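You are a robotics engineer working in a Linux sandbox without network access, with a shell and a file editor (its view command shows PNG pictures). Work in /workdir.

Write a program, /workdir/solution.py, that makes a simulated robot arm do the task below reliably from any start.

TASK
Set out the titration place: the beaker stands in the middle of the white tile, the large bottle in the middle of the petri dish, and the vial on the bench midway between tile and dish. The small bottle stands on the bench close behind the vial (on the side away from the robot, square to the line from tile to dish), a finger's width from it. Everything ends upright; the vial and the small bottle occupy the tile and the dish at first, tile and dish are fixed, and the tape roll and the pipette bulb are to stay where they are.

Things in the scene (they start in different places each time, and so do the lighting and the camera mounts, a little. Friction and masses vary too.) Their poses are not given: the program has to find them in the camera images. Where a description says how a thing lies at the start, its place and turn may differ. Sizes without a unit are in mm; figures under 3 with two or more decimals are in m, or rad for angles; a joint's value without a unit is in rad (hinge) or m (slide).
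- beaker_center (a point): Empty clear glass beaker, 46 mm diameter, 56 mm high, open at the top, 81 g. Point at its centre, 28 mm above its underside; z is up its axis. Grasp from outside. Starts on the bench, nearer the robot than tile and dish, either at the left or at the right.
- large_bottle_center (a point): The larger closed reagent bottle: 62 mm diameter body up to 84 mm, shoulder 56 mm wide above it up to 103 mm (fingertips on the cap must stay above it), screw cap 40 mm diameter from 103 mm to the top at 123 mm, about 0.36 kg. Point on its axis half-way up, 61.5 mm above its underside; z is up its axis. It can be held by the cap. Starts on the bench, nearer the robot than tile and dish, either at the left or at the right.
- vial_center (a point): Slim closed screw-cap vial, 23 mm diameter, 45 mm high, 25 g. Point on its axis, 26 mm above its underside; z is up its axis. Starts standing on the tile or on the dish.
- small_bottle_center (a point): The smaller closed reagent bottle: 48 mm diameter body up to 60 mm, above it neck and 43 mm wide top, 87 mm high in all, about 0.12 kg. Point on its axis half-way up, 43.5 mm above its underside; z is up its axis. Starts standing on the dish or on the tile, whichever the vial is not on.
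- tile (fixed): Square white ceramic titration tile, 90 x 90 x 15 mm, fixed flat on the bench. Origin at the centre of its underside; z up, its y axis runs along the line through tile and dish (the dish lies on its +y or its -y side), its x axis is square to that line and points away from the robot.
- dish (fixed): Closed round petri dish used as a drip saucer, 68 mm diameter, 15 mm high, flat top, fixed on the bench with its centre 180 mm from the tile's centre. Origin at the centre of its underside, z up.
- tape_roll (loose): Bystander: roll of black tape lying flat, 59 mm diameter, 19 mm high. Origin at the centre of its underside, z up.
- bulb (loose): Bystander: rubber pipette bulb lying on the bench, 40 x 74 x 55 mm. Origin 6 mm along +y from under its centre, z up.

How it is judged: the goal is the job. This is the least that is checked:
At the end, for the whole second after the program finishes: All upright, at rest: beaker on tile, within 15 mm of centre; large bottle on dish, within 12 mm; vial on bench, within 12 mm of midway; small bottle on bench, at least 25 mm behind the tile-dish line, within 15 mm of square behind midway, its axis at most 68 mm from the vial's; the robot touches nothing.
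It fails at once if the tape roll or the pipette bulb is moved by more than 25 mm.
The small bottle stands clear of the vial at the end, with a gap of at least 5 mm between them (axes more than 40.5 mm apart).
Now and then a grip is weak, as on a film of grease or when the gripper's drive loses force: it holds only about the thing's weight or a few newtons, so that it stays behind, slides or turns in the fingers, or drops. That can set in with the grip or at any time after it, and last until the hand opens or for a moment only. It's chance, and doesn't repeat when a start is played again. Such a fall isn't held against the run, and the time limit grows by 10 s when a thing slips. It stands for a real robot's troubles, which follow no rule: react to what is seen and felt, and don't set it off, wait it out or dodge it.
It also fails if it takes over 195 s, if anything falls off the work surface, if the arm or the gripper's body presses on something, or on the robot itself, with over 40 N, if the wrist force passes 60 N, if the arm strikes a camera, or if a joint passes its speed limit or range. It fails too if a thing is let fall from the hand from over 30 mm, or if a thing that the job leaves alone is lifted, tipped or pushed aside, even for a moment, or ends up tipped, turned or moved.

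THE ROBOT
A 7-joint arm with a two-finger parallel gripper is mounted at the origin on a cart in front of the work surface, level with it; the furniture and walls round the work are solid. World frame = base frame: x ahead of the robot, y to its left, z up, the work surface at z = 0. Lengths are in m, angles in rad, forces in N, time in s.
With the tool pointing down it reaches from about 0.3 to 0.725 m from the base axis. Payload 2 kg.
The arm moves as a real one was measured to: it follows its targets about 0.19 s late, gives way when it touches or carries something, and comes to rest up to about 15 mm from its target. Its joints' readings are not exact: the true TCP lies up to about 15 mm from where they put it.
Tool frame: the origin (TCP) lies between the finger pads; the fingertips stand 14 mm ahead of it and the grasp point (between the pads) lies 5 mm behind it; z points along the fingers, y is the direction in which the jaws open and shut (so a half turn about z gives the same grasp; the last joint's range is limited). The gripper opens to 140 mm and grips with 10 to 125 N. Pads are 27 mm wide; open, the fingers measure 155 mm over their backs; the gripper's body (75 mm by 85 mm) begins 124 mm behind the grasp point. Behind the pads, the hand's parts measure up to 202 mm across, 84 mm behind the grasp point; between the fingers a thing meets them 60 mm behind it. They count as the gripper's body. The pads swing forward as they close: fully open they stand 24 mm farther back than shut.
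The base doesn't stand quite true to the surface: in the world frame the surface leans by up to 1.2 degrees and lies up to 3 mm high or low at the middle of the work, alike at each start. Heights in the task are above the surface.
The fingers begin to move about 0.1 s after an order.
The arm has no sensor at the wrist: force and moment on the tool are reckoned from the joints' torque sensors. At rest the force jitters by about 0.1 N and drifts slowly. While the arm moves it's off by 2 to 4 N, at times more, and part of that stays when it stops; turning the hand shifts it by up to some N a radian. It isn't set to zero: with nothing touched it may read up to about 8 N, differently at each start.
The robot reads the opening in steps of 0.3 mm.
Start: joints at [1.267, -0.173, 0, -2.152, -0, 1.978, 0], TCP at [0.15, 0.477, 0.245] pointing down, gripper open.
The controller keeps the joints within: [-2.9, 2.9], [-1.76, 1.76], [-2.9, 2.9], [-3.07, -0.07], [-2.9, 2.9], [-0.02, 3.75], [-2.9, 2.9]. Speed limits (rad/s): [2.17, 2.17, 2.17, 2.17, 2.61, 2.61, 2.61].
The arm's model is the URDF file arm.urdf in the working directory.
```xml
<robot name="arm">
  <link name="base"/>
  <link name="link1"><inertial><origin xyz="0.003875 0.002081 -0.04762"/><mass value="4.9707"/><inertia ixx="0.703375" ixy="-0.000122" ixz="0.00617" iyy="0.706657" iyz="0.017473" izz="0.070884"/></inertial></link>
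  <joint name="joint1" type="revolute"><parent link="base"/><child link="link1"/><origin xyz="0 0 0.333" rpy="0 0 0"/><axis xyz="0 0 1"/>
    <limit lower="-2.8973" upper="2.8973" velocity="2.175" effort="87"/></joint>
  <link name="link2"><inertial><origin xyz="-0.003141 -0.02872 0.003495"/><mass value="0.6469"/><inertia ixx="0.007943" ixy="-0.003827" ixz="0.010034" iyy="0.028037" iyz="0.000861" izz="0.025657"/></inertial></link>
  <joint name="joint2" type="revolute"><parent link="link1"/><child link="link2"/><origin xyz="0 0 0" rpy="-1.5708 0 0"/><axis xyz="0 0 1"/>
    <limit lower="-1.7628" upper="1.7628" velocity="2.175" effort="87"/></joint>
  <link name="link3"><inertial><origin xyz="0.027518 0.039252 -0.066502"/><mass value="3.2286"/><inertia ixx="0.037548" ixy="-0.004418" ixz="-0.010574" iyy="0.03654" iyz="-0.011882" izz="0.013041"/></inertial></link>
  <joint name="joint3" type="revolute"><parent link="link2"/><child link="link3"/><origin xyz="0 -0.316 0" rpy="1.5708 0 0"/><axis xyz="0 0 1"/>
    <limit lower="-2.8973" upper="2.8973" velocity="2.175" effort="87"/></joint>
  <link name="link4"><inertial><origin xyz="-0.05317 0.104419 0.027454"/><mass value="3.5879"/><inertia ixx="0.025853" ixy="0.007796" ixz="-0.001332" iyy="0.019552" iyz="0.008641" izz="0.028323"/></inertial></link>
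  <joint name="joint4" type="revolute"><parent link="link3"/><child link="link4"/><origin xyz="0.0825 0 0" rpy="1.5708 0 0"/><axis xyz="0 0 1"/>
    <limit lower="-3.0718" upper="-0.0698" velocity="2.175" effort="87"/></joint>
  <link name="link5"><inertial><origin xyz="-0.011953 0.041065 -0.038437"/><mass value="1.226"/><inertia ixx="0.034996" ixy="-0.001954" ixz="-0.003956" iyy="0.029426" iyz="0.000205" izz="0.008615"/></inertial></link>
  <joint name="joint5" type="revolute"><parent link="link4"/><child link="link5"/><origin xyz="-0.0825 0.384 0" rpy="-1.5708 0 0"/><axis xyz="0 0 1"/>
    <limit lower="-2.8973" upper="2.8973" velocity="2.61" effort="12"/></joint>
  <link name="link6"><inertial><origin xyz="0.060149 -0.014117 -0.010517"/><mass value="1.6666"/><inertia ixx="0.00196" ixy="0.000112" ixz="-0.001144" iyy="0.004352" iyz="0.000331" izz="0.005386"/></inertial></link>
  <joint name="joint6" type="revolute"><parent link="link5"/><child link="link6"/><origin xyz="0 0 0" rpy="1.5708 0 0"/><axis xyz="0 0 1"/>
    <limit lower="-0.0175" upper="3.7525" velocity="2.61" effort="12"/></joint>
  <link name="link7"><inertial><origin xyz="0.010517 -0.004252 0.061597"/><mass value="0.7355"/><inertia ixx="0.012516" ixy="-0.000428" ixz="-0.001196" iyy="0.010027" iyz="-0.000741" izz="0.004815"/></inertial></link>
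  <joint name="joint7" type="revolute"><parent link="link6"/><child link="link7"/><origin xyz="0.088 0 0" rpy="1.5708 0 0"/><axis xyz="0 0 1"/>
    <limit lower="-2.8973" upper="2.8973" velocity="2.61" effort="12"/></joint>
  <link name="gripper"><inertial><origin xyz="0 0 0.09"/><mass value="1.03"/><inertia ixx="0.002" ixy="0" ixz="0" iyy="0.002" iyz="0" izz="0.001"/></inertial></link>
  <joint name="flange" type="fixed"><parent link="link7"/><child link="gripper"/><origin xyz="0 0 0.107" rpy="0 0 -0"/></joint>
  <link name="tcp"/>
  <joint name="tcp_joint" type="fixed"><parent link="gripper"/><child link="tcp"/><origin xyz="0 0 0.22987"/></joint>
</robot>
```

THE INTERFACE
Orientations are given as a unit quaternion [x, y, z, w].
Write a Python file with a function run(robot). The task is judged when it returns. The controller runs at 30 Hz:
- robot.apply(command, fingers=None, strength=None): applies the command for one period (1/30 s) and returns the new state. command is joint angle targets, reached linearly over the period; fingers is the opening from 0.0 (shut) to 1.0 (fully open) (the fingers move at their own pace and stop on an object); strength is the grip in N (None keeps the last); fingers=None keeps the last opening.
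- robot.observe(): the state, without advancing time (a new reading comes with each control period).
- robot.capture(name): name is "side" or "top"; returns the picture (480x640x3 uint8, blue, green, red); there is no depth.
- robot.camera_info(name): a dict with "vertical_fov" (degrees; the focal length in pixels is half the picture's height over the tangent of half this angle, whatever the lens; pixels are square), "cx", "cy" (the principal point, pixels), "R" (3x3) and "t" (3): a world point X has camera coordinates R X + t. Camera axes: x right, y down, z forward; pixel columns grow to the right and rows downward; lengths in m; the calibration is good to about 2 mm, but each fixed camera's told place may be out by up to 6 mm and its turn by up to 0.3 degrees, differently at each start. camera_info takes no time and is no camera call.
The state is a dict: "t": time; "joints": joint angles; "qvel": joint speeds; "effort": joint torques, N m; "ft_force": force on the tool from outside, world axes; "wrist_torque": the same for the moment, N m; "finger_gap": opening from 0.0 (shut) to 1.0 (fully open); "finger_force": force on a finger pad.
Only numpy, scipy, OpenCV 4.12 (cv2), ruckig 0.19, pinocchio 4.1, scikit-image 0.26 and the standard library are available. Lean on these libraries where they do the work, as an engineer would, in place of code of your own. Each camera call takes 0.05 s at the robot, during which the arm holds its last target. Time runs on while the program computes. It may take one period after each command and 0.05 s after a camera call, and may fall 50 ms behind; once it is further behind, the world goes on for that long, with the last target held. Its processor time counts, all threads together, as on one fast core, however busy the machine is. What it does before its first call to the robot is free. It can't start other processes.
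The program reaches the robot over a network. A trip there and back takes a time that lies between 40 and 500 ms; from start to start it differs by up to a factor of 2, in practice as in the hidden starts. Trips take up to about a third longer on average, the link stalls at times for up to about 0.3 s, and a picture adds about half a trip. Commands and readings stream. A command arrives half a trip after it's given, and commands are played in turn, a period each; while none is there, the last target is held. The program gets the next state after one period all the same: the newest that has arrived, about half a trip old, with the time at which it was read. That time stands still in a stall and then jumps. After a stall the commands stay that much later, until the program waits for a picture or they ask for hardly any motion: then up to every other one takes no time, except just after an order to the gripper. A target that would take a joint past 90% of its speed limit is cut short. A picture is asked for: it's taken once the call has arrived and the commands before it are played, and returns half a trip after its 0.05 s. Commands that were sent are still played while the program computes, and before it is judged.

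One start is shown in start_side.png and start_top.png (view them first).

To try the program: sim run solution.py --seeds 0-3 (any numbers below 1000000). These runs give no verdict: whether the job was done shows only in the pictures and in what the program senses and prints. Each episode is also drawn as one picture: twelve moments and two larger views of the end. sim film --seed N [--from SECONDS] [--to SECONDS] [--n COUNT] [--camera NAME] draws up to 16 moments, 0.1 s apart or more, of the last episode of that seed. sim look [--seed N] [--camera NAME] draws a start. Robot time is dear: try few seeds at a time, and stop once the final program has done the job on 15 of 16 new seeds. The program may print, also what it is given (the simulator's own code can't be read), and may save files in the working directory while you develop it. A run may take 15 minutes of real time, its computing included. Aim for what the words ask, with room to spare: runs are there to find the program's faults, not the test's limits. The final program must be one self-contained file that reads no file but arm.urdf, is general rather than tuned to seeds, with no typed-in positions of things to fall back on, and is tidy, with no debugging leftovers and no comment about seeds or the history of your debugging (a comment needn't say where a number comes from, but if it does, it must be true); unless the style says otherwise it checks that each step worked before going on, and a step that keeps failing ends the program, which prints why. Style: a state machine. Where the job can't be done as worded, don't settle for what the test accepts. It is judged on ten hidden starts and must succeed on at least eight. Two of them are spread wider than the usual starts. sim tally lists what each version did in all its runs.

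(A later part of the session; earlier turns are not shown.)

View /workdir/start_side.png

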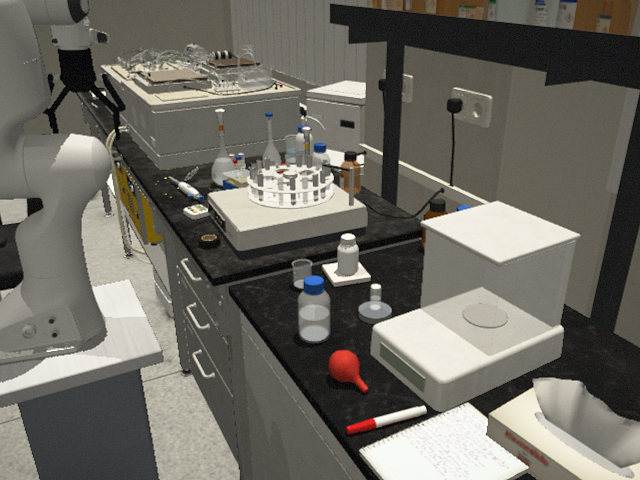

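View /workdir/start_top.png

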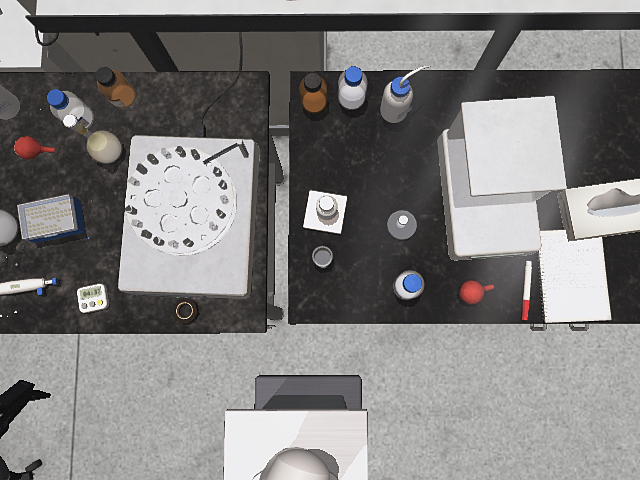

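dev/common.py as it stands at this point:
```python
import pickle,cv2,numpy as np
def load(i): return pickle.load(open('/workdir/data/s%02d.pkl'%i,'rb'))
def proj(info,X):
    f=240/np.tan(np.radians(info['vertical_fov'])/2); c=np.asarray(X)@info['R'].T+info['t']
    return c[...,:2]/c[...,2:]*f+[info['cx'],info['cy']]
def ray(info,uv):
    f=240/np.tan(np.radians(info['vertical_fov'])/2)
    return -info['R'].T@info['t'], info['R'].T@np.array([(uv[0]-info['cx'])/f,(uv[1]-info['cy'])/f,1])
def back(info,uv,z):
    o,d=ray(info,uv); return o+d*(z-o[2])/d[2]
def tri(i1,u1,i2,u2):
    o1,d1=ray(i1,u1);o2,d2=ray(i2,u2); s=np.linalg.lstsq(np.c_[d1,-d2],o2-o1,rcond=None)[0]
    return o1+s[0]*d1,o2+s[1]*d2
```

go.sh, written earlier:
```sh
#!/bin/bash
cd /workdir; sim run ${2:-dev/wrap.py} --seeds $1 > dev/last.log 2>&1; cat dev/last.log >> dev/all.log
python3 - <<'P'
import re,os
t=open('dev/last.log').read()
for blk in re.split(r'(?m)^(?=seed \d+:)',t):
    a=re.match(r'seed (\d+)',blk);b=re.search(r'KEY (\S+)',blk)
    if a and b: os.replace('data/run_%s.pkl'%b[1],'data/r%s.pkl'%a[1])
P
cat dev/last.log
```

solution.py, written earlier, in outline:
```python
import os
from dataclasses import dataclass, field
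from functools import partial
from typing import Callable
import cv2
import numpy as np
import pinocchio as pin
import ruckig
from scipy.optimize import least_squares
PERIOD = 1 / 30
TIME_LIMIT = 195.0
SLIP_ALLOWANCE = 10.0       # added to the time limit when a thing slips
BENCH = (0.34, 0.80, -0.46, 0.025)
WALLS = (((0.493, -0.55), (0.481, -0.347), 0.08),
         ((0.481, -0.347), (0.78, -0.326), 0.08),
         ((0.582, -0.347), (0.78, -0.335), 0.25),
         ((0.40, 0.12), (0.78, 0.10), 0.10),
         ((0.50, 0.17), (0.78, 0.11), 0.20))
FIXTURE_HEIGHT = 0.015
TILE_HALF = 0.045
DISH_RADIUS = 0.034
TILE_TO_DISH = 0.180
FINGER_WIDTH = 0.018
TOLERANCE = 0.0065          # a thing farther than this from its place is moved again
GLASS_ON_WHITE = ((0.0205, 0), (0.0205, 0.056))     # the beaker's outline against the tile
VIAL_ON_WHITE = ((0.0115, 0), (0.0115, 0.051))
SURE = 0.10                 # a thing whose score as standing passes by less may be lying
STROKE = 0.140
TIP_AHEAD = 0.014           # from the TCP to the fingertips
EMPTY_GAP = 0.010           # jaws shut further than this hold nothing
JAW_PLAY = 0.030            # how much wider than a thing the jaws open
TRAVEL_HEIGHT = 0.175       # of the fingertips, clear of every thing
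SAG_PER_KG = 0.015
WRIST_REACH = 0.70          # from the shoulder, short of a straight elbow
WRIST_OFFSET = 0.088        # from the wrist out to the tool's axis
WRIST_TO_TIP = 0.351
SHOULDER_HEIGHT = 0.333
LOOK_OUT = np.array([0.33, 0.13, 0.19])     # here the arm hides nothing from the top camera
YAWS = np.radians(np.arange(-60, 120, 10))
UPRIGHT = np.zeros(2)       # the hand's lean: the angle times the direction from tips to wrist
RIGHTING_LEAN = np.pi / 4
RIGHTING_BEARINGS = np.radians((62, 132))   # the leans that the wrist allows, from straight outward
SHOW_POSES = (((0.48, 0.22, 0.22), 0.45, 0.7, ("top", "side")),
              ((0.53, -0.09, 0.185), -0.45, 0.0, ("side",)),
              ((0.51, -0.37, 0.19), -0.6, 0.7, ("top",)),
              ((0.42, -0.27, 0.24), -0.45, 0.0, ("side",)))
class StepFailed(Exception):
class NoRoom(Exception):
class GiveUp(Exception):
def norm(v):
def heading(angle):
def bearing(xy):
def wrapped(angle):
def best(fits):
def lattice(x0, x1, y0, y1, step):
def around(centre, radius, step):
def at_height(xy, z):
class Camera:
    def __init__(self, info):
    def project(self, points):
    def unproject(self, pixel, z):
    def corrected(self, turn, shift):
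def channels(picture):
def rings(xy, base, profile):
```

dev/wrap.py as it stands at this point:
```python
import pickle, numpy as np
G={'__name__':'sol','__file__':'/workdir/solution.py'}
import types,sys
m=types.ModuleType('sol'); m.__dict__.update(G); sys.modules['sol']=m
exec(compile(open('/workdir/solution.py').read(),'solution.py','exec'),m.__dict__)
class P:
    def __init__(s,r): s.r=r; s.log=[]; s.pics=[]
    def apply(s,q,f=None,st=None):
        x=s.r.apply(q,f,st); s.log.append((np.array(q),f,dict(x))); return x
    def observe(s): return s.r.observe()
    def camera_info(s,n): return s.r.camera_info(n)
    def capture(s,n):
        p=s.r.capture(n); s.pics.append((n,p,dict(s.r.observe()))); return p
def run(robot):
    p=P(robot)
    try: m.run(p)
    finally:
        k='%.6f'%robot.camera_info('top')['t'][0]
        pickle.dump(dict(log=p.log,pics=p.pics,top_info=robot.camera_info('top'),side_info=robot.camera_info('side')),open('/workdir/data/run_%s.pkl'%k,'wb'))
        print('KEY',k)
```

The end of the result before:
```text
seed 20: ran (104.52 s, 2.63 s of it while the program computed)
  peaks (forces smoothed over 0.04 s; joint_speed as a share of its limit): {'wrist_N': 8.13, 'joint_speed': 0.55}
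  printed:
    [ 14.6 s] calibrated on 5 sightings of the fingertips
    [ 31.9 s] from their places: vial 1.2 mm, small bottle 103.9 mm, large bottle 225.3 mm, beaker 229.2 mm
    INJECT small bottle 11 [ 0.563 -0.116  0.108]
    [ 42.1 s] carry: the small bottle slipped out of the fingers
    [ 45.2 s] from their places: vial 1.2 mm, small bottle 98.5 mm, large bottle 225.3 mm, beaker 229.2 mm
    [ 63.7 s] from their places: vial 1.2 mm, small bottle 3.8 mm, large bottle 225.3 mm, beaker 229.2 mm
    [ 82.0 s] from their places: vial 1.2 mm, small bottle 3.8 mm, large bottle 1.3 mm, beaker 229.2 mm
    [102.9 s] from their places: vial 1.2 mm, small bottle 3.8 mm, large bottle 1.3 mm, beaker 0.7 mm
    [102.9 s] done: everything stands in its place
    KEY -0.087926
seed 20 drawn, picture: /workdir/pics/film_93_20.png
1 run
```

```bash
cd /workdir; md5sum solution.py; sim run solution.py --seeds 1000-1007 > dev/fin1.log; cat > dev/g.sh <<'E'
awk '/from their/{last=$0;next} /done|giving/{print last} !/printed:|drawn/{print}' "$@" | sed 's/peaks (.*limit)://'
E
bash dev/g.sh dev/fin1.log; grep drawn dev/fin1.log | head -2
```

```text
304496ea686eb15778169c5beec0e737  solution.py
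seed 1000: ran (88.05 s, 2.17 s of it while the program computed)
   {'wrist_N': 7.4, 'joint_speed': 0.69}
    [ 13.6 s] calibrated on 5 sightings of the fingertips
    [ 86.5 s] from their places: vial 3.1 mm, small bottle 2.4 mm, large bottle 4.7 mm, beaker 3.1 mm
    [ 86.5 s] done: everything stands in its place
seed 1001: ran (89.43 s, 2.19 s of it while the program computed)
   {'wrist_N': 7.84, 'joint_speed': 0.58}
    [ 14.3 s] calibrated on 5 sightings of the fingertips
    [ 87.8 s] from their places: vial 3.1 mm, small bottle 2.1 mm, large bottle 1.2 mm, beaker 1.9 mm
    [ 87.8 s] done: everything stands in its place
seed 1002: ran (82.92 s, 2.16 s of it while the program computed)
   {'wrist_N': 7.94, 'joint_speed': 0.65}
    [ 12.4 s] calibrated on 5 sightings of the fingertips
    [ 81.4 s] from their places: vial 2.7 mm, small bottle 3.7 mm, large bottle 1.9 mm, beaker 3.3 mm
    [ 81.4 s] done: everything stands in its place
seed 1003: ran (85.48 s, 2.2 s of it while the program computed)
   {'wrist_N': 8.22, 'joint_speed': 0.58}
    [ 12.6 s] calibrated on 5 sightings of the fingertips
    [ 84.0 s] from their places: vial 3.9 mm, small bottle 3.6 mm, large bottle 2.2 mm, beaker 2.7 mm
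    [ 84.0 s] done: everything stands in its place
seed 1004: ran (96.96 s, 2.23 s of it while the program computed)
   {'wrist_N': 9.1, 'joint_speed': 0.58}
    [ 15.0 s] calibrated on 5 sightings of the fingertips
    [ 95.4 s] from their places: vial 2.2 mm, small bottle 2.0 mm, large bottle 0.5 mm, beaker 3.8 mm
    [ 95.4 s] done: everything stands in its place
seed 1005: ran (178.29 s, 3.7 s of it while the program computed)
   {'wrist_N': 8.56, 'joint_speed': 0.58}
    [ 14.2 s] calibrated on 5 sightings of the fingertips
    [ 14.2 s] the hand has no room round the vial
    [ 39.7 s] lift: the grip on the vial has gone weak
    [176.6 s] from their places: vial 1.9 mm, small bottle 5.3 mm, large bottle 2.6 mm, beaker 16.3 mm
    [176.6 s] giving up: no time is left, and still out of place: beaker
seed 1006: ran (109.57 s, 2.38 s of it while the program computed)
   {'wrist_N': 7.74, 'joint_speed': 0.58}
    [ 13.7 s] calibrated on 5 sightings of the fingertips
    [ 58.6 s] grasp: the grip on the large bottle is weak
    [ 69.3 s] grasp: the grip on the large bottle is weak
    [108.0 s] from their places: vial 1.2 mm, small bottle 3.5 mm, large bottle 2.6 mm, beaker 3.4 mm
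    [108.0 s] done: everything stands in its place
seed 1007: ran (81.04 s, 2.23 s of it while the program computed)
   {'wrist_N': 6.92, 'joint_speed': 0.6}
    [ 12.1 s] calibrated on 5 sightings of the fingertips
    [ 79.5 s] from their places: vial 3.2 mm, small bottle 1.0 mm, large bottle 3.8 mm, beaker 1.8 mm
    [ 79.5 s] done: everything stands in its place
8 run
seed 1000 drawn, picture: /workdir/pics/film_101_1000.png
seed 1001 drawn, picture: /workdir/pics/film_101_1001.png
```

```bash
cd /workdir; sed -n '/seed 1005: ran/,/seed 1006: ran/p' dev/fin1.log
```

View /workdir/pics/film_101_1005.png

```text
seed 1005: ran (178.29 s, 3.7 s of it while the program computed)
  peaks (forces smoothed over 0.04 s; joint_speed as a share of its limit): {'wrist_N': 8.56, 'joint_speed': 0.58}
  printed:
    [ 14.2 s] calibrated on 5 sightings of the fingertips
    [ 14.2 s] the hand has no room round the vial
    [ 32.6 s] from their places: vial 87.4 mm, small bottle 3.7 mm, large bottle 204.2 mm, beaker 106.0 mm
    [ 39.7 s] lift: the grip on the vial has gone weak
    [ 44.5 s] from their places: vial 85.2 mm, small bottle 3.5 mm, large bottle 204.2 mm, beaker 106.0 mm
    [ 63.5 s] from their places: vial 1.9 mm, small bottle 3.5 mm, large bottle 204.2 mm, beaker 106.0 mm
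    [ 84.0 s] from their places: vial 1.9 mm, small bottle 5.3 mm, large bottle 2.6 mm, beaker 106.0 mm
    [103.6 s] from their places: vial 1.9 mm, small bottle 5.3 mm, large bottle 2.6 mm, beaker 6.7 mm
    [121.0 s] from their places: vial 1.9 mm, small bottle 5.3 mm, large bottle 2.6 mm, beaker 14.5 mm
    [140.2 s] from their places: vial 1.9 mm, small bottle 5.3 mm, large bottle 2.6 mm, beaker 14.4 mm
    [158.4 s] from their places: vial 1.9 mm, small bottle 5.3 mm, large bottle 2.6 mm, beaker 18.0 mm
    [176.6 s] from their places: vial 1.9 mm, small bottle 5.3 mm, large bottle 2.6 mm, beaker 16.3 mm
    [176.6 s] giving up: no time is left, and still out of place: beaker
seed 1006: ran (109.57 s, 2.38 s of it while the program computed)
```

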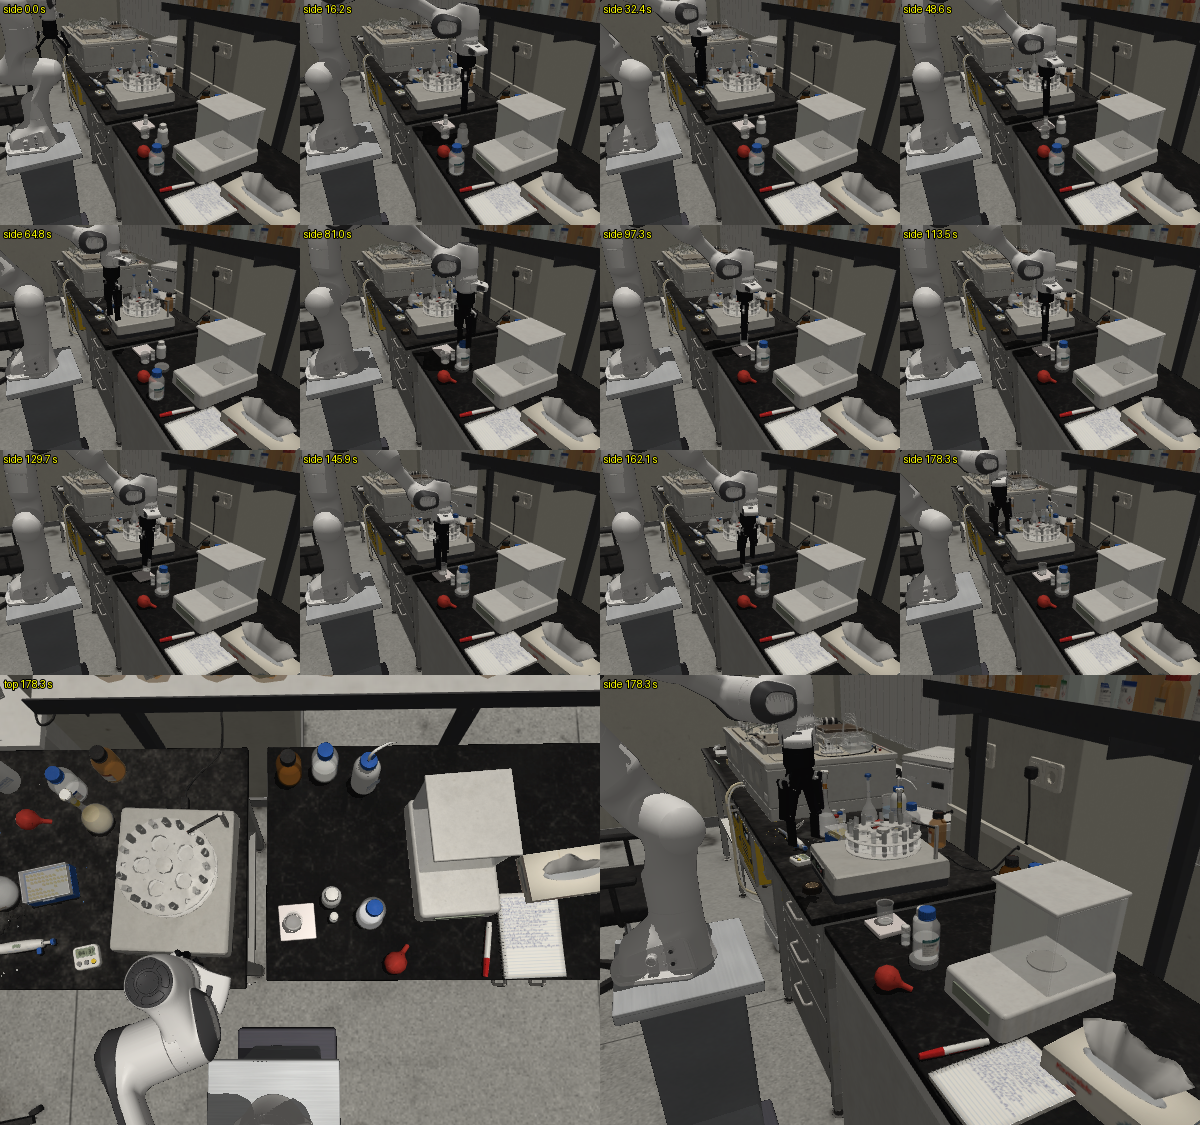

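```bash
cd /workdir; sed 's/^def run(robot):/m.TIME_LIMIT=142\ndef run(robot):/' dev/wrap.py > dev/w2.py; dev/go.sh 1005 dev/w2.py; cd dev; python3 - <<'E'
import sys; sys.path.insert(0,'/workdir')
from common import *
import solution as S
d=pickle.load(open('../data/r1005.pkl','rb')); c=S.Camera(d['top_info']); sc=S.Scene(); sc.survey(c,d['pics'][0][1]); print(sc.tile,sc.dish,[t.xy for t in sc.things])
u=c.project(np.r_[sc.tile,.03]).round()
L=[cv2.resize(d['pics'][0][1][200:340,280:420],(448,448),interpolation=cv2.INTER_CUBIC)]+[cv2.resize(cv2.getRectSubPix(p[1],(56,56),tuple(u)),None,fx=8,fy=8,interpolation=cv2.INTER_NEAREST) for p in d['pics'][-3:]]
cv2.imwrite('z.png',np.hstack(L))
E
```

View /workdir/dev/z.png

```text
seed 1005: ran (92.72 s, 2.19 s of it while the program computed)
  peaks (forces smoothed over 0.04 s; joint_speed as a share of its limit): {'wrist_N': 8.44, 'joint_speed': 0.58}
  printed:
    [ 14.3 s] calibrated on 5 sightings of the fingertips
    [ 14.3 s] the hand has no room round the vial
    [ 32.2 s] from their places: vial 87.4 mm, small bottle 2.1 mm, large bottle 204.4 mm, beaker 106.0 mm
    [ 50.9 s] from their places: vial 2.0 mm, small bottle 2.1 mm, large bottle 204.4 mm, beaker 106.0 mm
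    [ 71.5 s] from their places: vial 2.0 mm, small bottle 1.8 mm, large bottle 2.6 mm, beaker 106.0 mm
    [ 91.0 s] from their places: vial 2.0 mm, small bottle 1.8 mm, large bottle 2.6 mm, beaker 2.6 mm
    [ 91.0 s] done: everything stands in its place
    KEY -0.070770
seed 1005 drawn, picture: /workdir/pics/film_102_1005.png
1 run
[ 0.47999139 -0.06571512] [ 0.49531374 -0.24595512] [array([ 0.48943826, -0.06827484]), array([ 0.49609633, -0.24616379]), array([ 0.38249662, -0.4159293 ]), array([ 0.44566084, -0.1656701 ])]
```

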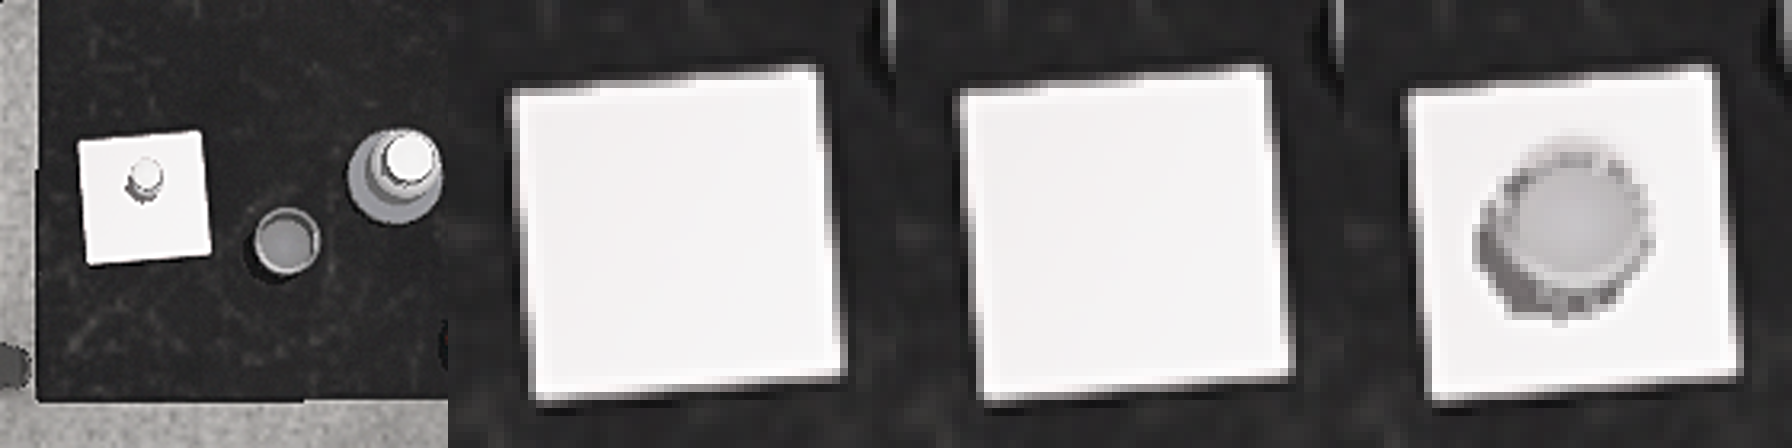

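```bash
cd /workdir && cat -n solution.py | sed -n 1,560p
```

```bash
cd /workdir && cat -n solution.py | sed -n 560,1100p
```

```bash
cd /workdir && ls dev data pics | head -200; cat dev/common.py; cat dev/g.sh; cat dev/go.sh; cat dev/wrap.py; cat dev/off2.py; sim tally
```

```text
     1	"""Set out the titration place.
     2	
     3	A state machine (class Job) finds the things in the top camera, calibrates the arm against the
     4	cameras by showing them its fingertips, and then moves one thing at a time. After every move it
     5	looks again and goes on from what it sees: a thing that slipped or missed its place is moved again,
     6	and one that fell over is stood up first. Lengths are in m, angles in rad, forces in N.
     7	"""
     8	import os
     9	from dataclasses import dataclass, field
    10	from functools import partial
    11	from typing import Callable
    12	
    13	import cv2
    14	import numpy as np
    15	import pinocchio as pin
    16	import ruckig
    17	from scipy.optimize import least_squares
    18	
    19	PERIOD = 1 / 30
    20	TIME_LIMIT = 195.0
    21	SLIP_ALLOWANCE = 10.0       # added to the time limit when a thing slips
    22	
    23	# The fixed work cell: the part of the bench that is searched (x0, x1, y0, y1), and the furniture
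    24	# to keep clear of (from, to, height): the balance, its glass case and the apparatus on the left.
    25	BENCH = (0.34, 0.80, -0.46, 0.025)
    26	WALLS = (((0.493, -0.55), (0.481, -0.347), 0.08),
    27	         ((0.481, -0.347), (0.78, -0.326), 0.08),
    28	         ((0.582, -0.347), (0.78, -0.335), 0.25),
    29	         ((0.40, 0.12), (0.78, 0.10), 0.10),
    30	         ((0.50, 0.17), (0.78, 0.11), 0.20))
    31	
    32	FIXTURE_HEIGHT = 0.015
    33	TILE_HALF = 0.045
    34	DISH_RADIUS = 0.034
    35	TILE_TO_DISH = 0.180
    36	FINGER_WIDTH = 0.018
    37	TOLERANCE = 0.0065          # a thing farther than this from its place is moved again
    38	GLASS_ON_WHITE = ((0.0205, 0), (0.0205, 0.056))     # the beaker's outline against the tile
    39	VIAL_ON_WHITE = ((0.0115, 0), (0.0115, 0.051))
    40	SURE = 0.10                 # a thing whose score as standing passes by less may be lying
    41	
    42	STROKE = 0.140
    43	TIP_AHEAD = 0.014           # from the TCP to the fingertips
    44	EMPTY_GAP = 0.010           # jaws shut further than this hold nothing
    45	JAW_PLAY = 0.030            # how much wider than a thing the jaws open
    46	TRAVEL_HEIGHT = 0.175       # of the fingertips, clear of every thing
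    47	SAG_PER_KG = 0.015
    48	WRIST_REACH = 0.70          # from the shoulder, short of a straight elbow
    49	WRIST_OFFSET = 0.088        # from the wrist out to the tool's axis
    50	WRIST_TO_TIP = 0.351
    51	SHOULDER_HEIGHT = 0.333
    52	LOOK_OUT = np.array([0.33, 0.13, 0.19])     # here the arm hides nothing from the top camera
    53	YAWS = np.radians(np.arange(-60, 120, 10))
    54	UPRIGHT = np.zeros(2)       # the hand's lean: the angle times the direction from tips to wrist
    55	RIGHTING_LEAN = np.pi / 4
    56	RIGHTING_BEARINGS = np.radians((62, 132))   # the leans that the wrist allows, from straight outward
    57	
    58	# Fingertip place, yaw, outward tilt and cameras: poses with a light background behind the tips.
    59	SHOW_POSES = (((0.48, 0.22, 0.22), 0.45, 0.7, ("top", "side")),
    60	              ((0.53, -0.09, 0.185), -0.45, 0.0, ("side",)),
    61	              ((0.51, -0.37, 0.19), -0.6, 0.7, ("top",)),
    62	              ((0.42, -0.27, 0.24), -0.45, 0.0, ("side",)))
    63	
    64	
    65	class StepFailed(Exception):
    66	    """A step did not work; it may be tried again after a fresh look."""
    67	
    68	
    69	class NoRoom(Exception):
    70	    """A thing cannot be moved as the others stand now."""
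    71	
    72	
    73	class GiveUp(Exception):
    74	    """The job cannot be finished."""
    75	
    76	
    77	def norm(v):
    78	    return np.linalg.norm(v, axis=-1)
    79	
    80	
    81	def heading(angle):
    82	    return np.stack([np.cos(angle), np.sin(angle)], -1)
    83	
    84	
    85	def bearing(xy):
    86	    return np.arctan2(xy[..., 1], xy[..., 0])
    87	
    88	
    89	def wrapped(angle):
    90	    return (angle + np.pi) % (2 * np.pi) - np.pi
    91	
    92	
    93	def best(fits):
    94	    return max(fits, key=lambda fit: fit[0])
    95	
    96	
    97	def lattice(x0, x1, y0, y1, step):
    98	    xs, ys = np.arange(x0, x1 + step / 2, step), np.arange(y0, y1 + step / 2, step)
    99	    return np.stack(np.meshgrid(xs, ys), -1).reshape(-1, 2)
   100	
   101	
   102	def around(centre, radius, step):
   103	    offsets = lattice(-radius, radius, -radius, radius, step)
   104	    return centre + offsets[norm(offsets) <= radius]
   105	
   106	
   107	def at_height(xy, z):
   108	    return np.insert(np.asarray(xy, float), 2, z, axis=-1)
   109	
   110	
   111	# ---------------------------------------------------------------------------------------- vision
   112	
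   113	class Camera:
   114	    def __init__(self, info):
   115	        self.info = info
   116	        self.focal = 240 / np.tan(np.radians(info["vertical_fov"]) / 2)
   117	        self.principal = np.array([info["cx"], info["cy"]])
   118	        self.R = np.asarray(info["R"])
   119	        self.centre = -self.R.T @ np.asarray(info["t"])
   120	
   121	    def project(self, points):
   122	        p = (points - self.centre) @ self.R.T
   123	        return self.focal * p[..., :2] / p[..., 2:] + self.principal
   124	
   125	    def unproject(self, pixel, z):
   126	        ray = self.R.T @ np.append((pixel - self.principal) / self.focal, 1)
   127	        return self.centre + ray * (z - self.centre[2]) / ray[2]
   128	
   129	    def corrected(self, turn, shift):
   130	        camera = Camera(self.info)
   131	        camera.R = pin.exp3(turn) @ self.R
   132	        camera.centre = self.centre + shift
   133	        return camera
   134	
   135	
   136	def channels(picture):
   137	    """Grey-level images, in each of which some kind of thing is lighter than its surroundings."""
   138	    blue, green, red = cv2.split(picture.astype(np.float32))
   139	    grey = (blue + green + red) / 3
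   140	    return {"light": grey, "dark": -grey, "blue": blue - red, "red": red - green}
   141	
   142	
   143	def rings(xy, base, profile):
   144	    """Points on the (radius, height) circles of an upright round thing."""
   145	    circle = heading(np.linspace(0, 2 * np.pi, 32, endpoint=False))
   146	    return np.vstack([at_height(xy + r * circle, base + z) for r, z in profile])
   147	
   148	
   149	def outline(pixels, count=40):
   150	    """Evenly spaced points on the convex hull of some pixels, and the inward normals there."""
   151	    hull = cv2.convexHull(pixels.astype(np.float32))[:, 0]
   152	    edges = np.roll(hull, -1, axis=0) - hull
   153	    starts = np.append(0, np.cumsum(norm(edges)))
   154	    along = (np.arange(count) + 0.5) / count * starts[-1]
   155	    k = np.searchsorted(starts, along) - 1
   156	    tangents = edges[k] / norm(edges[k])[:, None]
   157	    return hull[k] + tangents * (along - starts[k])[:, None], tangents[:, ::-1] * [-1, 1]
   158	
   159	
   160	def edge_scores(image, edge, shifts, contrast):
   161	    """For each shift of an outline, how clearly (up to 1) the image is lighter just inside it.
   162	
   163	    A step of `contrast` grey levels scores a half.
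   164	    """
   165	    points, normals = edge
   166	    inner, outer = (
   167	        cv2.remap(image, (shifts[:, None] + points + side * normals).astype(np.float32), None,
   168	                  cv2.INTER_LINEAR, borderMode=cv2.BORDER_REPLICATE) for side in (0.8, -0.8))
   169	    step = inner - outer
   170	    return (step / (np.abs(step) + contrast)).mean(axis=1)
   171	
   172	
   173	def best_shift(image, edge, reach, contrast):
   174	    """The score and the shift in pixels at which an outline fits best."""
   175	    shift = np.zeros(2)
   176	    for radius, step in ((reach, 0.75), (0.8, 0.1)):
   177	        shifts = around(shift, radius, step)
   178	        scores = edge_scores(image, edge, shifts, contrast)
   179	        shift = shifts[scores.argmax()]
   180	    return scores.max(), shift
   181	
   182	
   183	def find_shape(camera, image, shape, z, places, contrast, shade=None):
   184	    """The score and the place at which shape(xy), a cloud of points near height z, fits best.
   185	
   186	    If given, shade(xy) is a second shape that goes with it and is darker than its surroundings.
   187	    """
   188	    def edge(xy):
   189	        points, normals = outline(camera.project(shape(xy)))
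   190	        if shade is None:
   191	            return points, normals
   192	        dark_points, dark_normals = outline(camera.project(shade(xy)), len(points) // 2)
   193	        return np.vstack([points, dark_points]), np.vstack([normals, -dark_normals])
   194	
   195	    # The outline changes with the line of sight, so each patch of places gets its own.
   196	    patches = np.floor((places - places.min(axis=0)) / 0.125) @ [1, 100]
   197	    fits = []
   198	    for patch in (places[patches == k] for k in np.unique(patches)):
   199	        middle = patch.mean(axis=0)
   200	        shifts = camera.project(at_height(patch, z)) - camera.project(at_height(middle, z))
   201	        scores = edge_scores(image, edge(middle), shifts, contrast)
   202	        fits.append((scores.max(), patch[scores.argmax()]))
   203	    xy = best(fits)[1]
   204	    score, shift = best_shift(image, edge(xy), 2.25, contrast)
   205	    return score, camera.unproject(camera.project(at_height(xy, z)) + shift, z)[:2]
   206	
   207	
   208	def find_fingertips(camera, picture, tip, rotation):
   209	    """The pixel of the shut fingers' tip, or None if it does not show clearly."""
   210	    box = np.array([(x, y, z) for x in (-0.0135, 0.0135) for y in (-0.0075, 0.0075)
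   211	                    for z in (0, -0.06)])
   212	    points, normals = outline(camera.project(tip + box @ rotation.T), 120)
   213	    pixel = camera.project(tip)
   214	    back = camera.project(tip - 0.026 * rotation[:, 2]) - pixel
   215	    slim = (points - pixel) @ back < back @ back
   216	    score, shift = best_shift(channels(picture)["dark"], (points[slim], normals[slim]), 18, 18)
   217	    return pixel + shift if score > 0.62 else None
   218	
   219	
   220	# ----------------------------------------------------------------------------------------- scene
   221	
   222	@dataclass(eq=False)
   223	class Thing:
   224	    name: str
   225	    radius: float
   226	    height: float
   227	    mass: float
   228	    grip_width: float
   229	    grip_depth: float       # how far the fingertips reach below the top
   230	    strength: float
   231	    channel: str            # the image in which `mark` shows
   232	    mark: tuple             # (radius, height) circles of the part that is sought from above
   233	    body: tuple             # the same for the whole thing, sought when it has fallen over
   234	    xy: np.ndarray = None   # of its axis; if it lies, of its waist
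   235	    axis: float = None      # if it lies, the direction from its bottom to its top
   236	    goal: np.ndarray = None
   237	    aim: np.ndarray = field(default_factory=lambda: np.zeros(2))    # makes up for the last miss
   238	    tries: int = 0
   239	
   240	    @property
   241	    def waist(self):
   242	        return 0.45 * self.height
   243	
   244	    @property
   245	    def in_place(self):
   246	        return self.axis is None and norm(self.xy - self.goal) <= TOLERANCE
   247	
   248	    def spine(self, xy, axis):
   249	        """The centres of three circles that cover it when it lies at xy along axis."""
   250	        steps = np.linspace(self.radius / 2, self.height - self.radius / 2, 3) - self.waist
   251	        return xy[..., None, :] + steps[:, None] * heading(axis)[..., None, :]
   252	
   253	    def footprint(self):
   254	        return self.xy[None] if self.axis is None else self.spine(self.xy, self.axis)
   255	
   256	
   257	class Scene:
   258	    """Where everything is, as seen by the top camera, and where there is room for the hand."""
   259	
   260	    def __init__(self):
   261	        self.vial = Thing(
   262	            "vial", radius=0.0115, height=0.045, mass=0.025, grip_width=0.023, grip_depth=0.020,
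   263	            strength=25, channel="light", mark=((0.009, 0.051),),
   264	            body=((0.0105, 0), (0.0105, 0.051)))
   265	        self.small = Thing(
   266	            "small bottle", radius=0.024, height=0.087, mass=0.12, grip_width=0.043,
   267	            grip_depth=0.020, strength=40, channel="light", mark=((0.015, 0.087),),
   268	            body=((0.0235, 0), (0.0235, 0.06), (0.0155, 0.087)))
   269	        self.large = Thing(
   270	            "large bottle", radius=0.031, height=0.123, mass=0.36, grip_width=0.040,
   271	            grip_depth=0.016, strength=60, channel="blue", mark=((0.0185, 0.121),),
   272	            body=((0.029, 0), (0.029, 0.08), (0.0185, 0.121)))
   273	        self.beaker = Thing(
   274	            "beaker", radius=0.023, height=0.056, mass=0.081, grip_width=0.046, grip_depth=0.020,
   275	            strength=30, channel="light", mark=((0.0205, 0), (0.0225, 0.056)),
   276	            body=((0.017, 0), (0.0195, 0.003), (0.022, 0.057)))
   277	        self.things = (self.vial, self.small, self.large, self.beaker)
   278	        self.tile = self.dish = self.tile_yaw = None
   279	        self.bulb = np.empty((0, 2))
   280	
   281	    def on_tile(self, xy):
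   282	        axes = heading(self.tile_yaw + np.array([0, np.pi / 2]))
   283	        return np.abs((xy - self.tile) @ axes.T).max(axis=-1) < TILE_HALF
   284	
   285	    def support(self, xy):
   286	        """The height of what a thing at xy stands on."""
   287	        return FIXTURE_HEIGHT * (self.on_tile(xy) | (norm(xy - self.dish) < DISH_RADIUS))
   288	
   289	    def goal_is_free(self, thing):
   290	        return all(norm(other.footprint() - thing.goal).min() > other.radius + thing.radius + 0.005
   291	                   for other in self.things if other is not thing)
   292	
   293	    def survey(self, camera, picture):
   294	        """Find everything in the starting layout and work out the goals."""
   295	        images = channels(picture)
   296	        self.find_fixtures(camera, images["light"])
   297	        self.find_bulb(camera, images["red"])
   298	        for thing in self.things:
   299	            thing.xy = None
   300	        bench = lattice(*BENCH, 0.0025)
   301	        for thing in (self.large, self.beaker):
   302	            self.locate(camera, images, thing, bench[self.support(bench) == 0])
   303	        tops = np.vstack([around(self.tile, 0.045, 0.001), around(self.dish, 0.03, 0.001)])
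   304	        for thing in (self.small, self.vial):
   305	            self.locate(camera, images, thing, tops)
   306	        for thing in self.things:
   307	            if thing.xy is None:
   308	                raise StepFailed(f"the {thing.name} was not found")
   309	        self.beaker.goal, self.large.goal = self.tile, self.dish
   310	        self.vial.goal = (self.tile + self.dish) / 2
< truncated lines 311-327 >
...   guess = self.tile + side * TILE_TO_DISH * heading(self.tile_yaw + np.pi / 2)
   328	            profile = ((DISH_RADIUS, 0), (DISH_RADIUS, FIXTURE_HEIGHT))
   329	            return find_shape(camera, image, lambda xy: rings(xy, 0, profile), FIXTURE_HEIGHT,
   330	                              around(guess, 0.012, 0.0015), 30)
   331	
   332	        bench = lattice(*BENCH, 0.004)
   333	        _, xy, yaw = best(fit_tile(a, bench) for a in np.radians(np.arange(-42, 43, 6)))
   334	        score, self.tile, self.tile_yaw = best(
   335	            fit_tile(yaw + a, xy[None]) for a in np.radians(np.arange(-5, 6)))
   336	        if score < 0.55:
   337	            raise StepFailed("the tile was not found")
   338	        score, self.dish = best(fit_dish(side) for side in (1, -1))
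   339	        if score < 0.4:
   340	            raise StepFailed("the dish was not found")
   341	
   342	    def find_bulb(self, camera, image):
   343	        """Points all over the bulb, and over anything else red, to keep clear of."""
   344	        rows, columns = np.nonzero(image[::3, ::3] > 70)
   345	        points = np.array([camera.unproject(3.0 * pixel, 0.025)[:2]
   346	                           for pixel in np.c_[columns, rows]]).reshape(-1, 2)
   347	        self.bulb = points[norm(points - self.tile) < 0.6]
   348	
   349	    def locate(self, camera, images, thing, places):
   350	        """Look for a thing standing at one of the places; its xy is None if it is not there.
   351	
   352	        Returns by how much its score passes.
   353	        """
   354	        places = self.vacant(thing, places)
   355	        on_tile, raised = self.on_tile(places), self.support(places) > 0
   356	        margin, thing.xy, thing.axis = 0.0, None, None
   357	        for chosen, base, white in ((~raised, 0, False), (on_tile, FIXTURE_HEIGHT, True),
   358	                                    (raised & ~on_tile, FIXTURE_HEIGHT, False)):
   359	            if not chosen.any():
   360	                continue
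   361	            channel, profile, contrast, pass_mark, shade = thing.channel, thing.mark, 15, 0.68, None
   362	            if white and thing is self.beaker:
   363	                channel, profile, contrast, pass_mark = "dark", GLASS_ON_WHITE, 2, 0.5
   364	            elif white and thing is self.vial:
   365	                contrast, pass_mark = 3, 0.52
   366	                shade = partial(rings, base=base, profile=VIAL_ON_WHITE)
   367	            elif thing is self.small:       # a white cap above a white shoulder
   368	                contrast = 5
   369	            score, xy = find_shape(
   370	                camera, images[channel], partial(rings, base=base, profile=profile),
   371	                base + profile[-1][1], places[chosen], contrast, shade)
   372	            if score - pass_mark > margin:
   373	                margin, thing.xy = score - pass_mark, xy
   374	        return margin
   375	
   376	    def locate_lying(self, camera, image, thing, margin):
   377	        """Look for a thing on its side, and believe it if its score passes by more than margin."""
   378	        circle = heading(np.linspace(0, 2 * np.pi, 24, endpoint=False))
   379	        cloud = np.vstack([np.insert(r * circle, 0, z - thing.waist, axis=1)
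   380	                           for r, z in thing.body])
   381	
   382	        def fit(axis, places, z):
   383	            turned = cloud @ pin.rpy.rpyToMatrix(0, 0, axis).T
   384	            return *find_shape(camera, image, lambda xy: at_height(xy, z) + turned, z, places,
   385	                               15), axis
   386	
   387	        places = self.vacant(thing, lattice(*BENCH, 0.003))
   388	        lightness = cv2.GaussianBlur(image, (0, 0), 1.5)
   389	        columns, rows = camera.project(at_height(places, thing.radius)).astype(int).T
   390	        shades = lightness[rows, columns]
   391	        places = places[shades > np.median(shades) + 20]
   392	        _, xy, axis = best(fit(a, places, thing.radius) for a in np.radians(np.arange(0, 360, 8)))
   393	        z = self.support(xy) + thing.radius
   394	        ends = [best(fit(axis + flip + a, around(xy, 0.02, 0.001), z)
   395	                     for a in np.radians(np.arange(-8, 9, 2))) for flip in (0, np.pi)]
   396	        score, xy, axis = best(ends)
   397	        if thing is self.vial:
   398	            # Its outline is the same both ways round, but its empty upper half is darker.
   399	            length = thing.body[-1][1]
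   400	            steps = length * np.array([0.64, 0.36]) - thing.waist
   401	            pixels = camera.project(at_height(xy + steps[:, None] * heading(axis), z))
   402	            upper, lower = lightness[tuple(pixels.round().astype(int).T[::-1])]
   403	            if upper > lower:
   404	                xy, axis = xy + (length - 2 * thing.waist) * heading(axis), axis + np.pi
   405	        if score - 0.63 > margin:
   406	            thing.xy, thing.axis = xy, axis
   407	
   408	    def vacant(self, thing, places):
   409	        for other in self.things:
   410	            if other is not thing and other.xy is not None:
   411	                for xy in other.footprint():
   412	                    places = places[norm(places - xy) > 0.8 * (other.radius + thing.radius)]
   413	        return places
   414	
   415	    def landmarks(self, top, side, picture):
   416	        """Caps that both cameras see: (height, pixel from the top, pixel from the side)."""
   417	        images, found = channels(picture), []
   418	        for thing in (self.large, self.small, self.vial):
   419	            radius, height = thing.mark[-1]
   420	            base = self.support(thing.xy)
   421	            cap = rings(thing.xy, base, ((radius, height - 0.018), (radius, height)))
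   422	            points, normals = outline(side.project(cap))
   423	            # A white cap has no edge below, where it meets the white body.
   424	            upper = (normals[:, 1] > -0.3) | (thing is self.large)
   425	            edge = points[upper], normals[upper]
   426	            score, shift = best_shift(images[thing.channel], edge, 11, 30)
   427	            if score > 0.62:
   428	                point = at_height(thing.xy, base + height)
   429	                found.append((point[2], top.project(point), side.project(point) + shift))
   430	        return found
   431	
   432	    def obstacles(self, thing):
   433	        """Everything but one thing, as upright posts: their centres, radii and heights."""
   434	        posts = [(*self.dish, DISH_RADIUS, FIXTURE_HEIGHT)]
   435	        axes = heading(self.tile_yaw + np.array([0, np.pi / 2]))
   436	        posts += [(*xy, 0.009, FIXTURE_HEIGHT)
   437	                  for xy in self.tile + lattice(-0.037, 0.037, -0.037, 0.037, 0.0185) @ axes]
   438	        posts += [(*xy, 0.005, 0.055) for xy in self.bulb]
   439	        for start, end, height in WALLS:
   440	            posts += [(*xy, 0.002, height) for xy in np.linspace(start, end, 20)]
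   441	        for other in self.things:
   442	            if other is not thing:
   443	                top = other.height if other.axis is None else 2 * other.radius
   444	                posts += [(*xy, other.radius, self.support(other.xy) + top + 0.005)
   445	                          for xy in other.footprint()]
   446	        posts = np.array(posts)
   447	        return posts[:, :2], posts[:, 2], posts[:, 3]
   448	
   449	    def clearance(self, thing, xy, yaw, tip_z, opening, carrying=False):
   450	        """The least sideways distance from the upright hand and its load to anything else."""
   451	        centres, radii, tops = self.obstacles(thing)
   452	        near = norm(centres - xy.reshape(-1, 2).mean(axis=0)) < 0.35
   453	        offsets, radii, tops = centres[near] - xy[..., None, :], radii[near], tops[near]
   454	        across = np.abs((offsets * heading(yaw)[..., None, :]).sum(axis=-1))
   455	        along = np.abs((offsets * heading(yaw + np.pi / 2)[..., None, :]).sum(axis=-1))
   456	        # The hand's half sizes along and across the jaws, up to the height that each post reaches.
   457	        reach = tops - tip_z
   458	        half_along = opening / 2 + np.interp(reach, (0.015, 0.025, 0.05, 0.09),
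   459	                                             (0.009, 0.016, 0.032, 0.050))
   460	        half_across = np.interp(reach, (0.04, 0.05, 0.12, 0.13), (0.014, 0.02, 0.02, 0.04))
   461	        gaps = np.hypot(np.maximum(along - half_along, 0), np.maximum(across - half_across, 0))
   462	        gaps = np.where(reach > -0.008, gaps - radii, np.inf)
   463	        if carrying:
   464	            underside = tip_z - (thing.height - thing.grip_depth)
   465	            body = np.where(tops > underside - 0.015, norm(offsets) - radii - thing.radius, np.inf)
   466	            gaps = np.minimum(gaps, body)
   467	        return gaps.min(axis=-1)
   468	
   469	    def best_yaw(self, thing, xy, preferred):
   470	        """A yaw near the preferred one at which the open hand has room round a thing at xy."""
   471	        tip_z = self.support(xy) + thing.height - thing.grip_depth
   472	        room = self.clearance(thing, xy, YAWS, tip_z, thing.grip_width + JAW_PLAY)
   473	        if room.max() < 0.004:
   474	            raise NoRoom(f"the hand has no room round the {thing.name}")
   475	        merit = np.minimum(room, 0.035) - 0.004 * np.abs(YAWS - preferred)
   476	        return YAWS[np.argmax(np.where(room < 0.004, -np.inf, merit))]
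   477	
   478	    def carry_route(self, thing, start, end, yaws):
   479	        """The fingertip height and the bend of a low, short curve that keeps clear of the rest."""
   480	        u = np.linspace(0, 1, 21)
   481	        bends = (start + end) / 2 + around(np.zeros(2), 0.2, 0.025)
   482	        curves = bezier(start, bends[:, None], end, u[:, None])
   483	        lengths = norm(np.diff(curves, axis=1)).sum(axis=1)
   484	        inside = np.min([curves[..., 0] - BENCH[0], BENCH[3] - curves[..., 1],
   485	                         WRIST_REACH + WRIST_OFFSET + 0.02 - norm(curves)], axis=0)
   486	        hang = thing.height - thing.grip_depth
   487	        options = []
   488	        # Low, so that a thing that slips does not fall far, but high enough that one that has slid
   489	        # down in the fingers still clears tile and dish.
   490	        for underside in (FIXTURE_HEIGHT + thing.grip_depth + 0.006, 0.095, 0.165):
   491	            room = self.clearance(thing, curves, np.interp(u, (0, 1), yaws), underside + hang,
   492	                                  thing.grip_width, True)
   493	            cost = lengths + 3 * underside
   494	            for margin, wanted in ((room, 0.028), (inside, 0.05)):
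   495	                needed = min(wanted, margin[0, 0], margin[0, -1])
   496	                cost = cost + 40 * np.maximum(needed - margin.min(axis=1), 0)
   497	                cost = cost + 5 * np.maximum(wanted - margin, 0).mean(axis=1)
   498	            options.append((cost.min(), underside + hang, bends[cost.argmin()]))
   499	        return min(options, key=lambda option: option[0])[1:]
   500	
   501	    def righting_room(self, thing, xy, axis):
   502	        """The room round a thing lying at xy and round the hand that leans over it to right it.
   503	
   504	        There is none where the wrist would be out of reach.
   505	        """
   506	        half = thing.radius + JAW_PLAY / 2
   507	        along_hand = np.array([0.005, 0.05, 0.10, 0.15, 0.20, 0.26, WRIST_TO_TIP])
   508	        out, up = along_hand * np.sin(RIGHTING_LEAN), along_hand * np.cos(RIGHTING_LEAN)
   509	        hand = xy[..., None, :] + out[:, None] * heading(axis)[..., None, :]
   510	        balls = np.concatenate([thing.spine(xy, axis), hand], axis=-2)
   511	        heights = np.append([thing.radius] * 3, 0.012 + up)
   512	        sizes = np.append([thing.radius] * 3,
   513	                          (half + 0.01, half + 0.025, half + 0.045, 0.065, 0.055, 0.10, 0.10))
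   514	        centres, radii, tops = self.obstacles(thing)
   515	        beside = np.maximum(norm(balls[..., None, :] - centres) - radii, 0)
   516	        above = np.maximum(heights[:, None] - tops, 0)
   517	        room = (np.hypot(beside, above) - sizes[:, None]).min(axis=(-1, -2))
   518	        return np.where(norm(hand[..., -1, :]) < WRIST_REACH + 0.03, room, -np.inf)
   519	
   520	    def can_right(self, thing):
   521	        lean = wrapped(thing.axis - bearing(thing.xy))
   522	        return (RIGHTING_BEARINGS[0] - 0.15 < lean < RIGHTING_BEARINGS[1] + 0.15
   523	                and 0.41 < norm(thing.xy) < 0.69
   524	                and self.righting_room(thing, thing.xy, thing.axis) > 0.004)
   525	
   526	    def plan_turn(self, thing, tip_z):
   527	        """How to lay a fallen thing where it can be righted: grip place, yaw and width, and the
   528	        hand's place and yaw when it lets go."""
   529	        spots = lattice(BENCH[0] + 0.08, BENCH[1], BENCH[2], BENCH[3] - 0.08, 0.02)
   530	        spots = spots[(np.abs(norm(spots) - 0.55) < 0.12) & (spots[:, 1] > WALLS[1][1][1])]
   531	        options = []
   532	        for lean in np.linspace(*RIGHTING_BEARINGS, 5):
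   533	            axes = bearing(spots) + lean
   534	            room = self.righting_room(thing, spots, axes)
   535	            spot, axis = spots[room.argmax()], axes[room.argmax()]
   536	            for quarter in range(4):
   537	                endwise = quarter % 2
   538	                width = thing.height if endwise else 2 * thing.radius
   539	                middle = endwise * (thing.height / 2 - thing.waist)
   540	                ends = [(xy + middle * heading(a),
   541	                         bearing(xy) + wrapped(a + quarter * np.pi / 2 - bearing(xy)))
   542	                        for xy, a in ((thing.xy, thing.axis), (spot, axis))]
   543	                if width + JAW_PLAY > STROKE or any(abs(a - bearing(xy)) > 2.7 for xy, a in ends):
   544	                    continue
   545	                grip_room = min(self.clearance(thing, xy, a, tip_z, width + JAW_PLAY)
   546	                                for xy, a in ends)
   547	                if room.max() > 0.008 and grip_room > 0:
   548	                    merit = (min(room.max(), 0.03) + 2 * min(grip_room, 0.01) - 0.008 * endwise
   549	                             - 0.002 * abs(ends[1][1] - ends[0][1]))
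   550	                    options.append((merit, *ends[0], width, *ends[1]))
   551	        if not options:
   552	            raise NoRoom(f"there is no room to stand the fallen {thing.name} up")
   553	        return best(options)[1:]
   554	
   555	
   556	# ------------------------------------------------------------------------------------------- arm
   557	
   558	def bezier(start, bend, end, u):
   559	    return (1 - u) ** 2 * start + 2 * u * (1 - u) * bend + u ** 2 * end
   560
```

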